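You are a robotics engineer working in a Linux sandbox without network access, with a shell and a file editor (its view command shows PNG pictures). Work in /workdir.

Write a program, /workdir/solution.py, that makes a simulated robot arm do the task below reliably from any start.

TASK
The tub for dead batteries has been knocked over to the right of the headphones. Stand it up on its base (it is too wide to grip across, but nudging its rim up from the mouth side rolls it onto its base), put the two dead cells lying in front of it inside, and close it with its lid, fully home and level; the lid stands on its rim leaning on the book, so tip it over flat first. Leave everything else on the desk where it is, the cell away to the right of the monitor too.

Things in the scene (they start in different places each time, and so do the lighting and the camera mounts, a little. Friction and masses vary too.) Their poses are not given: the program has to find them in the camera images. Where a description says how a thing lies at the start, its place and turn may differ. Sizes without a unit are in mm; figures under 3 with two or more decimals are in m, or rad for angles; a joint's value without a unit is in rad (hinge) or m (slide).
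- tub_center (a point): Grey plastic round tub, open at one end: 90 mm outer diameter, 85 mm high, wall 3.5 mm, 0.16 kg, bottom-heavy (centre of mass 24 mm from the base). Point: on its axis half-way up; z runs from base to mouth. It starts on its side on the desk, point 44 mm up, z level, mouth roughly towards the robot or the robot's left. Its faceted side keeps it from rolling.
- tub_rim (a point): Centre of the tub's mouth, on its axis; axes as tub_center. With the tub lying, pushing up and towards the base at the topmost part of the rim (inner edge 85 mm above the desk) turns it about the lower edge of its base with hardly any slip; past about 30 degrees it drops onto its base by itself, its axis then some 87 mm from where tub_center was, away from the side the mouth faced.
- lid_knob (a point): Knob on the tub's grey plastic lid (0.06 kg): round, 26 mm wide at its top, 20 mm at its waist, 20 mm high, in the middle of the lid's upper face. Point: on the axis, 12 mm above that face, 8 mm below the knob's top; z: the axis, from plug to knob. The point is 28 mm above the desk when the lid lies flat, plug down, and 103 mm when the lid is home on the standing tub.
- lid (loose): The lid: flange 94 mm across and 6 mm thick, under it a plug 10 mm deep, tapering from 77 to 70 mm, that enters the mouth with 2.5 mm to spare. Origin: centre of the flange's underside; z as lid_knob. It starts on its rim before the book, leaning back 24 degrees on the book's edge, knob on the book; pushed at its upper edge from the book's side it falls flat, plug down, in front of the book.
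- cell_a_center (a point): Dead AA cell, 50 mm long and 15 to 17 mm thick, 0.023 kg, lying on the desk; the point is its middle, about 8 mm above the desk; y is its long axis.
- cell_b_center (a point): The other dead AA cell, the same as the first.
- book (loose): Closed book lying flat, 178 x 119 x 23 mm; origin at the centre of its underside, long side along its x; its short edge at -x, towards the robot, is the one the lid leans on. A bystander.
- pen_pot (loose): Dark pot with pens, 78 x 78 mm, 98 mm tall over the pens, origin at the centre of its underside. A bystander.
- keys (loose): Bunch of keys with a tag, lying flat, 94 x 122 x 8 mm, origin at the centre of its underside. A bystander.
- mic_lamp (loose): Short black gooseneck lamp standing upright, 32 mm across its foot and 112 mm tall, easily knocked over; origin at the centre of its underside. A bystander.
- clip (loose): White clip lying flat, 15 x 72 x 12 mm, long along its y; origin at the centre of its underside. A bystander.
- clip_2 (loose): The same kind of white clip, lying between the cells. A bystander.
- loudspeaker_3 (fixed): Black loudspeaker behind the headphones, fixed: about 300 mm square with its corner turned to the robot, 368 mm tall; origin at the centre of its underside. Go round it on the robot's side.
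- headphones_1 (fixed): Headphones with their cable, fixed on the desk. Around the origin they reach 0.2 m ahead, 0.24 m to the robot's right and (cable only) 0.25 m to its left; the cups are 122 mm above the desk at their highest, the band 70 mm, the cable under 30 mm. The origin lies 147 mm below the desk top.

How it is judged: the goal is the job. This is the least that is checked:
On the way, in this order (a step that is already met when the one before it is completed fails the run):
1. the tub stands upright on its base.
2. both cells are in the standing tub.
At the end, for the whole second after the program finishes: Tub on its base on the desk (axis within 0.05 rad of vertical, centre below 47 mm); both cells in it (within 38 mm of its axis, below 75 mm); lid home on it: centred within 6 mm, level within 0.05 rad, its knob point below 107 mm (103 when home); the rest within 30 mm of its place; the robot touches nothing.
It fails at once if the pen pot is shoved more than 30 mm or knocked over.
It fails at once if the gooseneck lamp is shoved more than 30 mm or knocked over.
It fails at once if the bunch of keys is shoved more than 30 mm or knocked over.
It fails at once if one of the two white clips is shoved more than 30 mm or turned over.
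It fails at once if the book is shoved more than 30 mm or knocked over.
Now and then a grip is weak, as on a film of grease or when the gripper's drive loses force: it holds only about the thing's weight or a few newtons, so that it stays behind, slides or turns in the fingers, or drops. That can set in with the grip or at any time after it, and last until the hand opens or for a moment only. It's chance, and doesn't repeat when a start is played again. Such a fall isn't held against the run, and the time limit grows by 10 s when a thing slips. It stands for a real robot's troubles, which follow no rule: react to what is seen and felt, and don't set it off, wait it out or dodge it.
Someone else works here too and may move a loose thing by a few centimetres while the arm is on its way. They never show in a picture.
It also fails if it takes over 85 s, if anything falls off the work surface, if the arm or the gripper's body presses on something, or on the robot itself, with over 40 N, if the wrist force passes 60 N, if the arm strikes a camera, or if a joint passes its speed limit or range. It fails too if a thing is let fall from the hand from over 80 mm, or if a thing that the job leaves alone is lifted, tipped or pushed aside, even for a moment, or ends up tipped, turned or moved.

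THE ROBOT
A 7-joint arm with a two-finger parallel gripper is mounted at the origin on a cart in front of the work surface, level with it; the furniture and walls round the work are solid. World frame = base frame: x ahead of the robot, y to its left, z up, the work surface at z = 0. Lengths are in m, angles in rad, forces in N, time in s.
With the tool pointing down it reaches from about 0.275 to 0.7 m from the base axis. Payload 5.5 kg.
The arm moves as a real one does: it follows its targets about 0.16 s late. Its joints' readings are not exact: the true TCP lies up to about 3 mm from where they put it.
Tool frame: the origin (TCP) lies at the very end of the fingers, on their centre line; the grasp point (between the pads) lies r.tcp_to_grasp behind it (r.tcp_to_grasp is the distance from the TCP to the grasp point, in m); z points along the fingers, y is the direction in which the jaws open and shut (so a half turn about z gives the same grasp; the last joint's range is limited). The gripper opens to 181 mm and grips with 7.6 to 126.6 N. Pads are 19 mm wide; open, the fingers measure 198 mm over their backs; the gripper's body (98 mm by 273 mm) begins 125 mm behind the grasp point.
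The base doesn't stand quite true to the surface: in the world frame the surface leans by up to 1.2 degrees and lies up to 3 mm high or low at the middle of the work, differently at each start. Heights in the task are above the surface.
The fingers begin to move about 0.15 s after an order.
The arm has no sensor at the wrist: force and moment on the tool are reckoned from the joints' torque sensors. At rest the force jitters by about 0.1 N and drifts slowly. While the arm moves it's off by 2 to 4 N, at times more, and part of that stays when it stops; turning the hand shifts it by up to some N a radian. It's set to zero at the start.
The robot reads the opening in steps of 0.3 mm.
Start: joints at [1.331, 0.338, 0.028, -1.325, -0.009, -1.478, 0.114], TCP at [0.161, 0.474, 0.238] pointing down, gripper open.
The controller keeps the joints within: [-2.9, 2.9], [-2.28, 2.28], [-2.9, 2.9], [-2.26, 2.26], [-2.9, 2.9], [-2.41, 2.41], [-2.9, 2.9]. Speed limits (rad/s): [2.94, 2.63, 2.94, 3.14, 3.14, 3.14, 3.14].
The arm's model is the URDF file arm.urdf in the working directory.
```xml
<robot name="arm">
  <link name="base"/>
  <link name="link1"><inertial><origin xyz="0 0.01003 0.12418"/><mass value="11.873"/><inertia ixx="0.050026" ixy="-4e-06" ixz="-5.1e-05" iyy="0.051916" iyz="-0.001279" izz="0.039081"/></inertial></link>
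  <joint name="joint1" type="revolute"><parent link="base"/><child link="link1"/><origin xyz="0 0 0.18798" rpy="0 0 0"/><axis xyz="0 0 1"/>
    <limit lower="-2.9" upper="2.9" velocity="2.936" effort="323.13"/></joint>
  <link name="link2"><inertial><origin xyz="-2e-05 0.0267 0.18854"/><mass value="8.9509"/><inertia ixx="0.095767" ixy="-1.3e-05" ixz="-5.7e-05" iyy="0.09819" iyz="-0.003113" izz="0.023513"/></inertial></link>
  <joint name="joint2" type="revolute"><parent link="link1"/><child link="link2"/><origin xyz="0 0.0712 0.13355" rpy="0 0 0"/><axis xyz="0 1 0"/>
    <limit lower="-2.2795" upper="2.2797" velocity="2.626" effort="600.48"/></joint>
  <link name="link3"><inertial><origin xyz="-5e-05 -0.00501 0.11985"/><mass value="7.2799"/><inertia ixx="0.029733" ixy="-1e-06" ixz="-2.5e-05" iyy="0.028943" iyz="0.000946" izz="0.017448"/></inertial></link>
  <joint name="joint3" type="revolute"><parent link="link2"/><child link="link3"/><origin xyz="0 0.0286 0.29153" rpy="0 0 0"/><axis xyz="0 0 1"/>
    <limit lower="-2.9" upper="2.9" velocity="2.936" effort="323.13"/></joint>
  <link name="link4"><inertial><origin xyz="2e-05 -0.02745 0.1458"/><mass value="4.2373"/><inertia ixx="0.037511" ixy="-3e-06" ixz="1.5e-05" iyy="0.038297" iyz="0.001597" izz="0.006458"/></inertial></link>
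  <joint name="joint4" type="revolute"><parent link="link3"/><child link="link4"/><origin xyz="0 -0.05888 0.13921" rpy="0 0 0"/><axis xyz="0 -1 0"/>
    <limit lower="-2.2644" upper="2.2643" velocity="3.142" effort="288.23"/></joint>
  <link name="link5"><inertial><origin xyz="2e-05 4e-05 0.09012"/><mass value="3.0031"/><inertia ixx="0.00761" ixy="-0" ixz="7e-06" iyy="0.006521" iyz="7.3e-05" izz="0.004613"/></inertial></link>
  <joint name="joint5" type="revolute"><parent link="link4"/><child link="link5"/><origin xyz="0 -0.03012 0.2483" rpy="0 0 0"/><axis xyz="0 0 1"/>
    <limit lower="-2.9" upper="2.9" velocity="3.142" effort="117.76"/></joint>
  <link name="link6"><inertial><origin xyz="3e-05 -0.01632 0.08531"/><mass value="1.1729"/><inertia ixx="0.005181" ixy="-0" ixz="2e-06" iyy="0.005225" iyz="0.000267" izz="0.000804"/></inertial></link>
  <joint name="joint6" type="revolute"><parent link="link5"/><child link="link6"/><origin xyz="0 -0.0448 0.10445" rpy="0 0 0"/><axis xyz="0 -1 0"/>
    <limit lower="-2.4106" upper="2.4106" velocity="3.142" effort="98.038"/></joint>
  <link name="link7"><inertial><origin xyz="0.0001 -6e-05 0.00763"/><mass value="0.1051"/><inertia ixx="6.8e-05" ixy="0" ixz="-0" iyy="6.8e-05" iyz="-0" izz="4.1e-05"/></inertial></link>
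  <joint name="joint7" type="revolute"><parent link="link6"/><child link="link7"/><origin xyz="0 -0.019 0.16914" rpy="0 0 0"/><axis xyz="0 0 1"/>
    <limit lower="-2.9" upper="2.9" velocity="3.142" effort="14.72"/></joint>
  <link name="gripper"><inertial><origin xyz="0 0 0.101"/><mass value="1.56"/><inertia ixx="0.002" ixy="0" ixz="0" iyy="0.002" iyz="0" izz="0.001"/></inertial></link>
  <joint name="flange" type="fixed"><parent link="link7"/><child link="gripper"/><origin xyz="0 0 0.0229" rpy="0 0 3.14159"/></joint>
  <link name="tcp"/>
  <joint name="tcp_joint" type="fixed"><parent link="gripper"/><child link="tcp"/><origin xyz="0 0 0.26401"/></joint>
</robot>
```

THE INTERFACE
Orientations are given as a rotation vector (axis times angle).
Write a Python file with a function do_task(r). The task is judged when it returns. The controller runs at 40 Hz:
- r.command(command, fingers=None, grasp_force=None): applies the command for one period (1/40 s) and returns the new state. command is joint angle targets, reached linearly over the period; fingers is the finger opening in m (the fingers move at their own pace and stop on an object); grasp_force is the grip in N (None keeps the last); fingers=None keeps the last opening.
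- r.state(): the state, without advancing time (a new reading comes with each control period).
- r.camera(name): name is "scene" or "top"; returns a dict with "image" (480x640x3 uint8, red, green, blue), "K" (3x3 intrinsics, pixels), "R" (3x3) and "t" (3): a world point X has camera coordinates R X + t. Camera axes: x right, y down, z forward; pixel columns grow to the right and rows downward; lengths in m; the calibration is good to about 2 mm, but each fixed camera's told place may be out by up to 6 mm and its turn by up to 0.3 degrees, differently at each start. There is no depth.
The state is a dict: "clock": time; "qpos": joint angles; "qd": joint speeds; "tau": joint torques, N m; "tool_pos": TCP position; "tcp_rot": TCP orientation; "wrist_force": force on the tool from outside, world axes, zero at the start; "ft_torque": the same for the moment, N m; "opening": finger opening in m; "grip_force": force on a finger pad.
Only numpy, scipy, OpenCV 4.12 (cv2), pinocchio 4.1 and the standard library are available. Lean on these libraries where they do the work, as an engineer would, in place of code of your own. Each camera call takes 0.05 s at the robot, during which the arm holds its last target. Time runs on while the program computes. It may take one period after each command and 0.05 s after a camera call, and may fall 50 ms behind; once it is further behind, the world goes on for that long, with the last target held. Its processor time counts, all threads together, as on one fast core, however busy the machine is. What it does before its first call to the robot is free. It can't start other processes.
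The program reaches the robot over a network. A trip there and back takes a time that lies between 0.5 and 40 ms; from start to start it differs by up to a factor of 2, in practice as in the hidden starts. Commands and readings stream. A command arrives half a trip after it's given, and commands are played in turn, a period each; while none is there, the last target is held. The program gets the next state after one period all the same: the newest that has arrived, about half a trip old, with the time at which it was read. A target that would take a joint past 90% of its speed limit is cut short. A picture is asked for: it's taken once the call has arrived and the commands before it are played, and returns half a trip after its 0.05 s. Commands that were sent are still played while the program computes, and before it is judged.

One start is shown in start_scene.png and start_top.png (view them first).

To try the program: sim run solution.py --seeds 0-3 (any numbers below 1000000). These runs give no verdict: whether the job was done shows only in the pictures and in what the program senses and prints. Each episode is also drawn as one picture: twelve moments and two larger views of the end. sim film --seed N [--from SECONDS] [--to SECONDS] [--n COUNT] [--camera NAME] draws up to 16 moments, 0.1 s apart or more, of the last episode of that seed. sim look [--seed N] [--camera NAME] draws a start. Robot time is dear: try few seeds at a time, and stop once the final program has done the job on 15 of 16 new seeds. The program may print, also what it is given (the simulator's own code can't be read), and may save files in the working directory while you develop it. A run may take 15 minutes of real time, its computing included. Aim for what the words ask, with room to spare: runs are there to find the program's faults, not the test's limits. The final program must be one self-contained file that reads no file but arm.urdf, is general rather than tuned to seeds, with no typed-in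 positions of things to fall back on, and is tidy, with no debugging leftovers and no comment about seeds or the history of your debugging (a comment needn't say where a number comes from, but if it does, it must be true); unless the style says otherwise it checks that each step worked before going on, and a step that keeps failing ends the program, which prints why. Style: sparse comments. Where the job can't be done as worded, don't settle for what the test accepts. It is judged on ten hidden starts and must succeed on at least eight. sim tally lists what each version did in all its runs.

View /workdir/start_scene.png

View /workdir/start_top.png

```bash
cd /workdir; ls -la; sim --help; sim run --help; sim look --help; sim film --help; nproc; python3 -V
```

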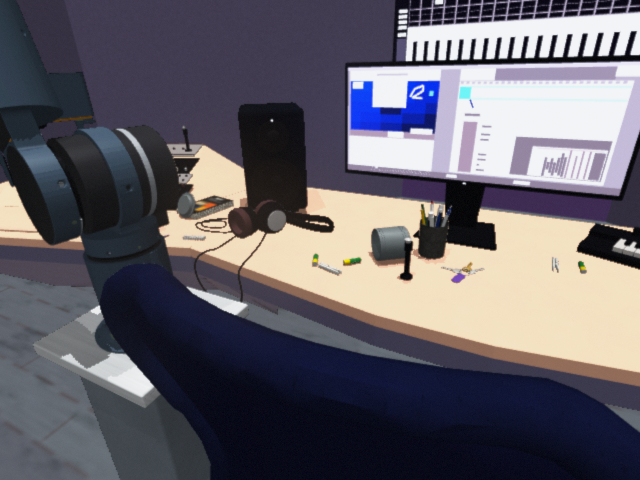

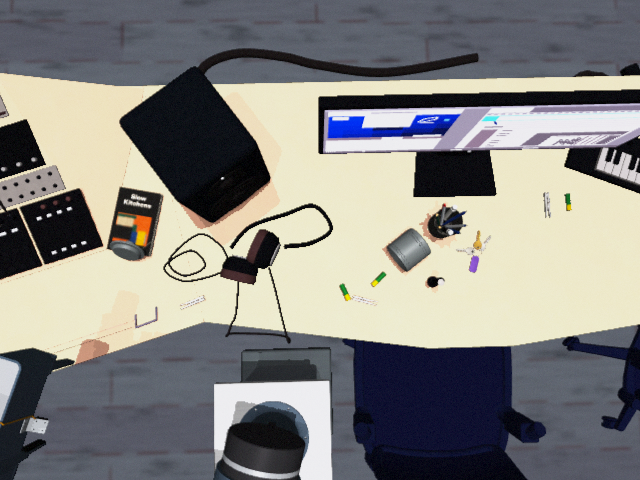

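```text
total 876
drwxr-xr-x  3 agent agent   4096 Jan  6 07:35 .
drwxr-xr-x 23 root  root    4096 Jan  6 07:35 ..
-rw-r--r--  1 agent agent   3493 Jan  1  1970 arm.urdf
drwxr-xr-x  2 agent agent   4096 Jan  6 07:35 pics
-rw-r--r--  1 agent agent 406132 Jan  1  1970 start_scene.png
-rw-r--r--  1 agent agent 469096 Jan  1  1970 start_top.png
usage: sim [-h] {run,look,film,tally} ...

positional arguments:
  {run,look,film,tally}

options:
  -h, --help            show this help message and exit
usage: sim run [-h] [--seeds SEEDS] [--film] program

positional arguments:
  program

options:
  -h, --help     show this help message and exit
  --seeds SEEDS
  --film
usage: sim look [-h] [--seed SEED] [--camera CAMERA]

options:
  -h, --help       show this help message and exit
  --seed SEED
  --camera CAMERA
usage: sim film [-h] [--seed SEED] [--from START] [--to STOP] [--n N]
                [--camera CAMERA]

options:
  -h, --help       show this help message and exit
  --seed SEED
  --from START
  --to STOP
  --n N
  --camera CAMERA
4
Python 3.13.15
```

```bash
cd /workdir; mkdir -p d; cat > grab.py <<'E'
import numpy as np, pickle, time, os
def do_task(r):
    s=r.state(); print(s, r.tcp_to_grasp, [a for a in dir(r) if not a.startswith('_')])
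    o={n:r.camera(n) for n in('scene','top')}
    o['top2']=r.camera('top'); o['s']=s
    for n in('scene','top'): print(n,o[n]['K'],o[n]['R'],o[n]['t'],-o[n]['R'].T@o[n]['t'])
    pickle.dump(o,open('d/g_%d.pkl'%(time.time()*1000),'wb'))
E
time sim run grab.py --seeds 0-1; ls d pics; sim look --seed 2; sim look --seed 2 --camera top; sim tally; ls pics
```

```text
seed 0: ran (1.46 s)
  peaks (forces smoothed over 0.04 s; joint_speed as a share of its limit): {'wrist_N': 0.04, 'joint_speed': 0.0}
  printed:
    {'clock': 0.0, 'qpos': array([ 1.33079774,  0.33868288,  0.02809188, -1.32553646, -0.0092045 ,
           -1.4785009 ,  0.11410444]), 'qd': array([-7.96349579e-04, -3.58167593e-04, -9.38652867e-04,  2.43263683e-04,
            8.62382863e-04,  8.96497993e-04,  8.79275997e-05]), 'tau': array([-2.48494130e-02, -5.59250124e+01, -3.54663920e+00,  3.44479735e+01,
           -2.37207977e+00, -8.05917003e-02,  9.30739764e-03]), 'tool_pos': array([0.16036264, 0.47328738, 0.23804776]), 'tcp_rot': array([ 2.55273028e+00,  1.83022796e+00, -1.34068794e-03]), 'wrist_force': array([0., 0., 0.]), 'ft_torque': array([-0.0029703 , -0.0019213 , -0.00446781]), 'grip_force': 0.0, 'opening': 0.18088} 0.0115 ['PlanningError', 'camera', 'command', 'state', 'tcp_to_grasp']
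    scene [[382.47043093   0.         320.35985843]
     [  0.         382.47043093 241.32579979]
     [  0.           0.           1.        ]] [[ 0.46066256 -0.88668359 -0.0397771 ]
     [-0.40270506 -0.16886171 -0.89961901]
     [ 0.79096058  0.43043923 -0.43486024]] [-0.3839913   0.16611868  0.83667464] [-0.41798941 -0.67256529  0.49800599]
    top [[516.49394778   0.         324.688829  ]
     [  0.         516.49394778 242.70786332]
     [  0.           0.           1.        ]] [[ 0.00266629 -0.9999515  -0.00948123]
     [-0.99550771 -0.00175687 -0.09466424]
     [ 0.094643    0.00969104 -0.99546411]] [-0.13465506  0.53500651  1.40234894] [ 0.40023963 -0.14729882  1.44535732]
seed 1: ran (1.46 s)
  peaks (forces smoothed over 0.04 s; joint_speed as a share of its limit): {'wrist_N': 0.03, 'joint_speed': 0.0}
  printed:
    {'clock': 0.0, 'qpos': array([ 1.33081105,  0.33867064,  0.02809257, -1.32554172, -0.00919942,
           -1.47849897,  0.11409916]), 'qd': array([-7.41163360e-04, -3.03314229e-05,  9.61419652e-04,  6.70603174e-04,
            5.67410695e-04,  8.07257254e-04,  4.09591310e-04]), 'tau': array([-9.95975538e-01, -7.07248406e+01, -3.73395623e+00,  3.46202887e+01,
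           -2.46418296e+00,  7.60104718e-03,  8.99002651e-03]), 'tool_pos': array([0.16035364, 0.47328949, 0.23805165]), 'tcp_rot': array([ 2.55272089e+00,  1.83025762e+00, -1.33555074e-03]), 'wrist_force': array([0., 0., 0.]), 'ft_torque': array([ 0.00440888, -0.0100873 ,  0.00298443]), 'grip_force': 0.0, 'opening': 0.18088} 0.0115 ['PlanningError', 'camera', 'command', 'state', 'tcp_to_grasp']
    scene [[382.47043093   0.         320.35985843]
     [  0.         382.47043093 241.32579979]
     [  0.           0.           1.        ]] [[ 0.47185257 -0.88160591 -0.01123224]
     [-0.40151037 -0.20351929 -0.89295539]
     [ 0.78494877  0.42585316 -0.45000501]] [-0.37980639  0.1737427   0.81851772] [-0.39352236 -0.64804793  0.51921548]
    top [[516.49394778   0.         324.688829  ]
     [  0.         516.49394778 242.70786332]
     [  0.           0.           1.        ]] [[-0.01918927 -0.99980017  0.00560227]
     [-0.99822458  0.01884242 -0.05650358]
     [ 0.05638673 -0.00667659 -0.99838668]] [-0.14023917  0.50659361  1.4127104 ] [ 0.42334499 -0.14032451  1.43984126]
2 run
d:
g_1799220936419.pkl
g_1799220936564.pkl

pics:
picture: /workdir/pics/look_1.png
picture: /workdir/pics/look_2.png
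version 1, grab.py: 2 runs, on seeds 0-1; peak wrist force 0 N, highest fall 0 mm, largest shift of a thing to be left alone 0 mm
The program as it stands hasn't run.
look_1.png
look_2.png

real	0m5.114s
user	0m0.029s
sys	0m0.000s
```

```bash
cd /workdir; cat > z.py <<'E'
import pickle,glob,cv2,numpy as np
fs=sorted(glob.glob('d/g_*.pkl'))
rows=[]
for f in fs[:2]:
    o=pickle.load(open(f,'rb'))
    t=o['top']['image'][...,::-1]; s=o['scene']['image'][...,::-1]
    print(np.std(o['top']['image'].astype(float)-o['top2']['image'])/1.414)
    Z=lambda a:cv2.resize(a,(640,480),interpolation=cv2.INTER_CUBIC)
    rows.append(np.hstack([Z(t[190:325,320:500]),Z(t[180:270,80:200])]))
    rows.append(np.hstack([Z(s[180:315,290:470]),Z(s[170:245,150:250])]))
cv2.imwrite('z0.png',np.vstack(rows[:2]));cv2.imwrite('z1.png',np.vstack(rows[2:]))
E
python3 z.py; python3 -c "
import cv2;print(cv2.imread('pics/look_1.png').shape)"
```

View /workdir/z0.png

View /workdir/z1.png

View /workdir/pics/look_2.png

```text
2.107746534520862
2.0719261578148545
(480, 640, 3)
```

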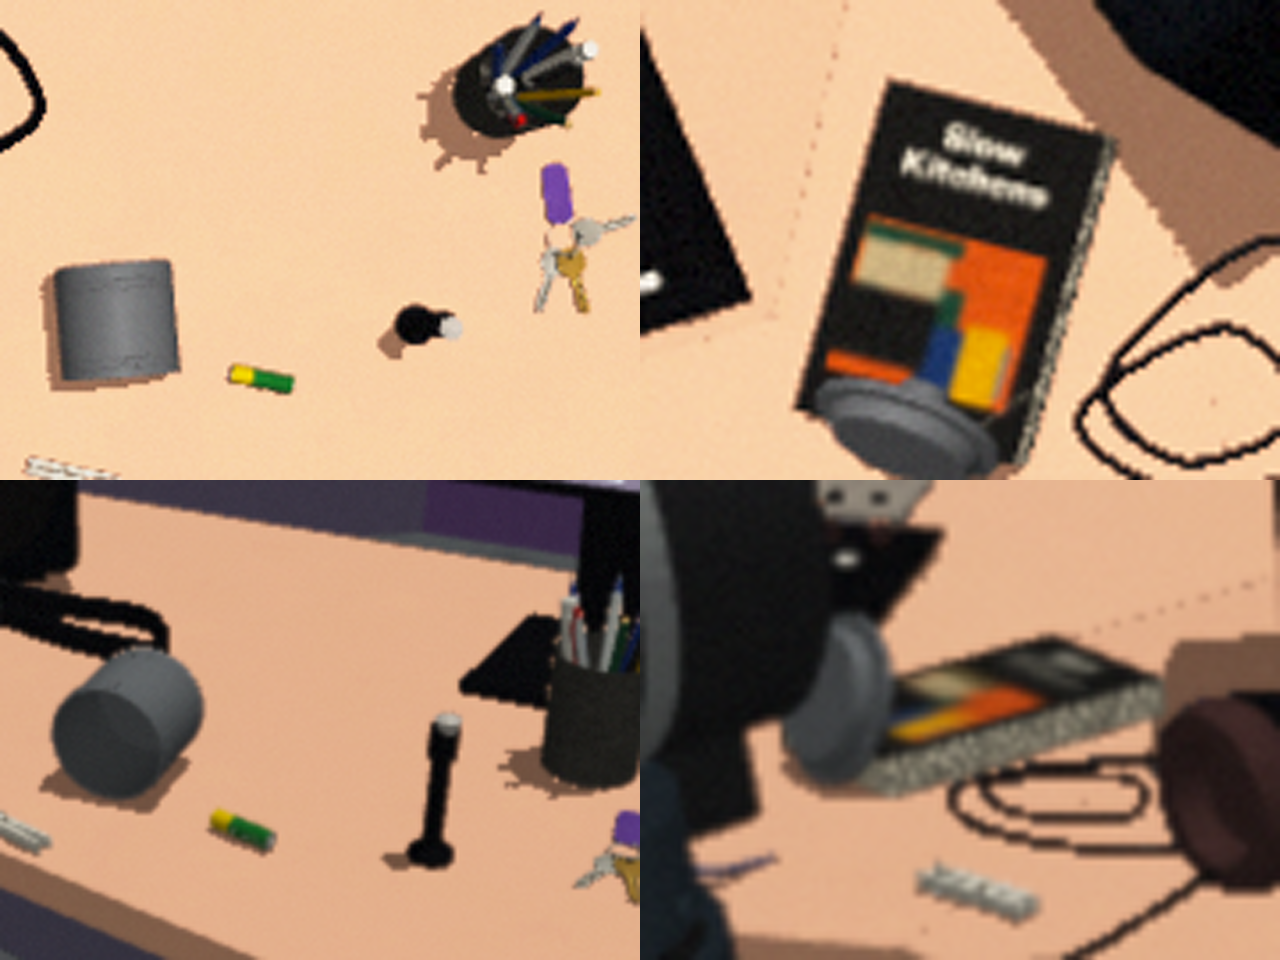

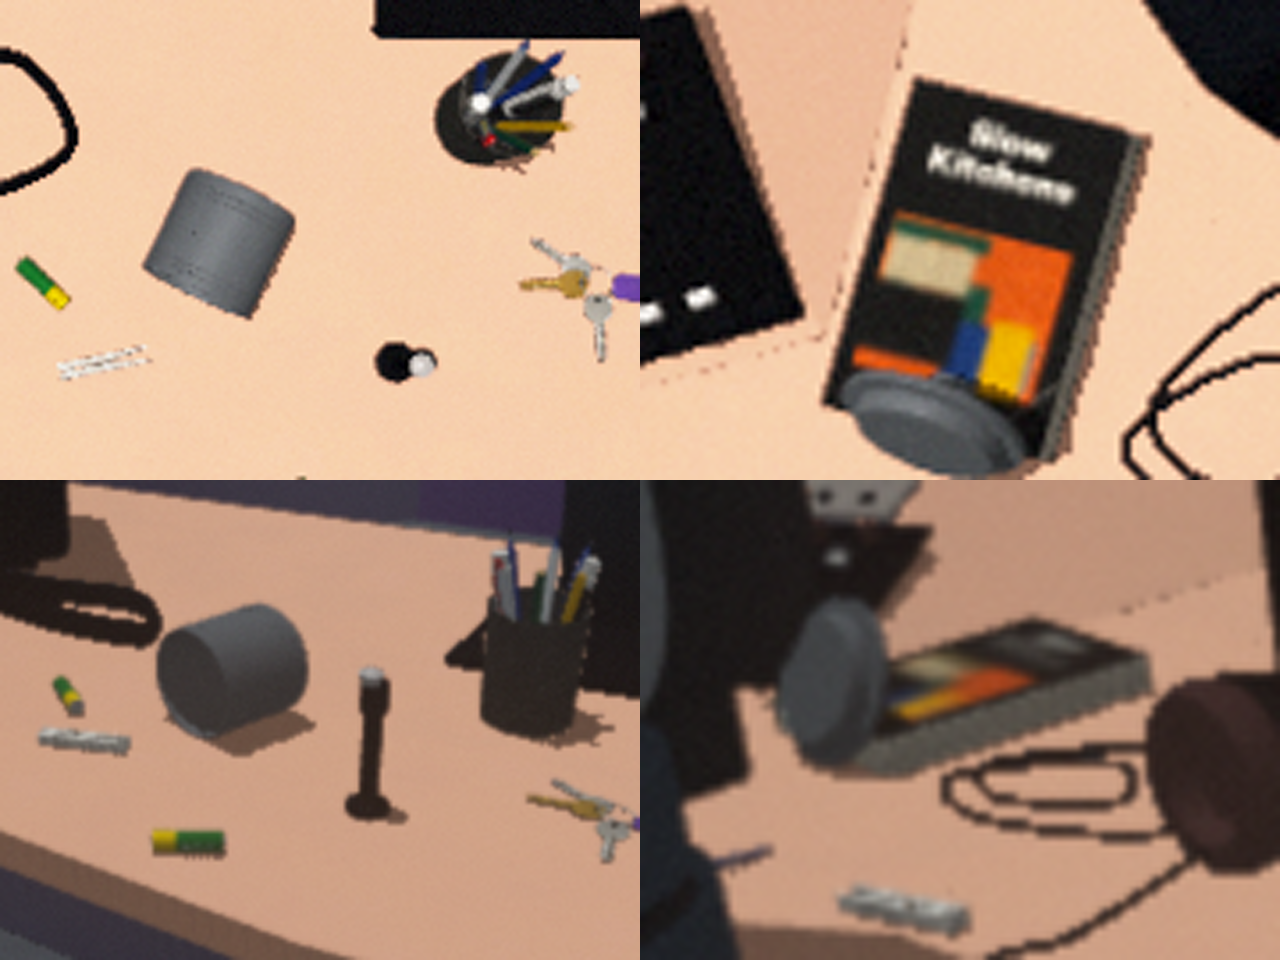

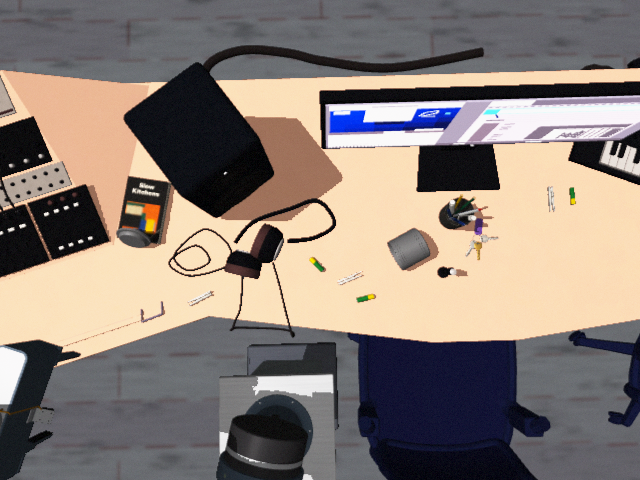

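```bash
cd /workdir; cat > grab.py <<'E'
import numpy as np, pickle, time, os
def do_task(r):
    o={n:r.camera(n) for n in('scene','top')}
    pickle.dump(o,open('d/g_%d.pkl'%(time.time()*1000),'wb'))
E
sim run grab.py --seeds 2-13 | grep ran; cat > z.py <<'E'
import pickle,glob,cv2,numpy as np
fs=sorted(glob.glob('d/g_*.pkl'))
def ortho(c,x0,x1,y0,y1,res,z=0):
    X,Y=np.meshgrid(np.arange(x1,x0,-res),np.arange(y1,y0,-res),indexing='ij')
    P=np.stack([X,Y,X*0+z],-1)@c['R'].T+c['t']; p=P@c['K'].T; p=(p[...,:2]/p[...,2:]).astype('f4')
    return cv2.remap(c['image'][...,::-1].copy(),p[...,0],p[...,1],cv2.INTER_CUBIC)
if __name__=='__main__':
  ims=[]
  for f in fs:
    o=pickle.load(open(f,'rb'))
    a=ortho(o['top'],.1,.75,-.75,.05,.002)
    for x in np.arange(.1,.75,.1):
        for y in np.arange(-.7,.05,.1): cv2.circle(a,(int((.05-y)/.002),int((.75-x)/.002)),1,(0,0,255),-1)
    ims.append(a)
  ims+= [ims[0]*0]*(16-len(ims))
  ims[-1]=cv2.resize(cv2.imread('start_top.png')[130:350,270:540],ims[0].shape[1::-1],interpolation=cv2.INTER_CUBIC)
  cv2.imwrite('z0.png',np.vstack([np.hstack(ims[i:i+4]) for i in range(0,16,4)]))
  ims=[]
  for f in fs:
    o=pickle.load(open(f,'rb'))
    a=ortho(o['top'],.1,.75,-.05,.65,.002)
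    for x in np.arange(.1,.75,.1):
        for y in np.arange(0,.65,.1): cv2.circle(a,(int((.65-y)/.002),int((.75-x)/.002)),1,(0,0,255),-1)
    ims.append(a)
  ims+= [ims[0]*0]*(16-len(ims))
  cv2.imwrite('z1.png',np.vstack([np.hstack(ims[i:i+4]) for i in range(0,16,4)]))
E
python3 z.py
```

View /workdir/z0.png

View /workdir/z1.png

```text
seed 2: ran (1.4 s)
seed 3: ran (1.4 s)
seed 4: ran (1.41 s)
seed 5: ran (1.4 s)
seed 6: ran (1.41 s)
seed 7: ran (1.41 s)
seed 8: ran (1.4 s)
seed 9: ran (1.4 s)
seed 10: ran (1.41 s)
seed 11: ran (1.4 s)
seed 12: ran (1.4 s)
seed 13: ran (1.4 s)
```

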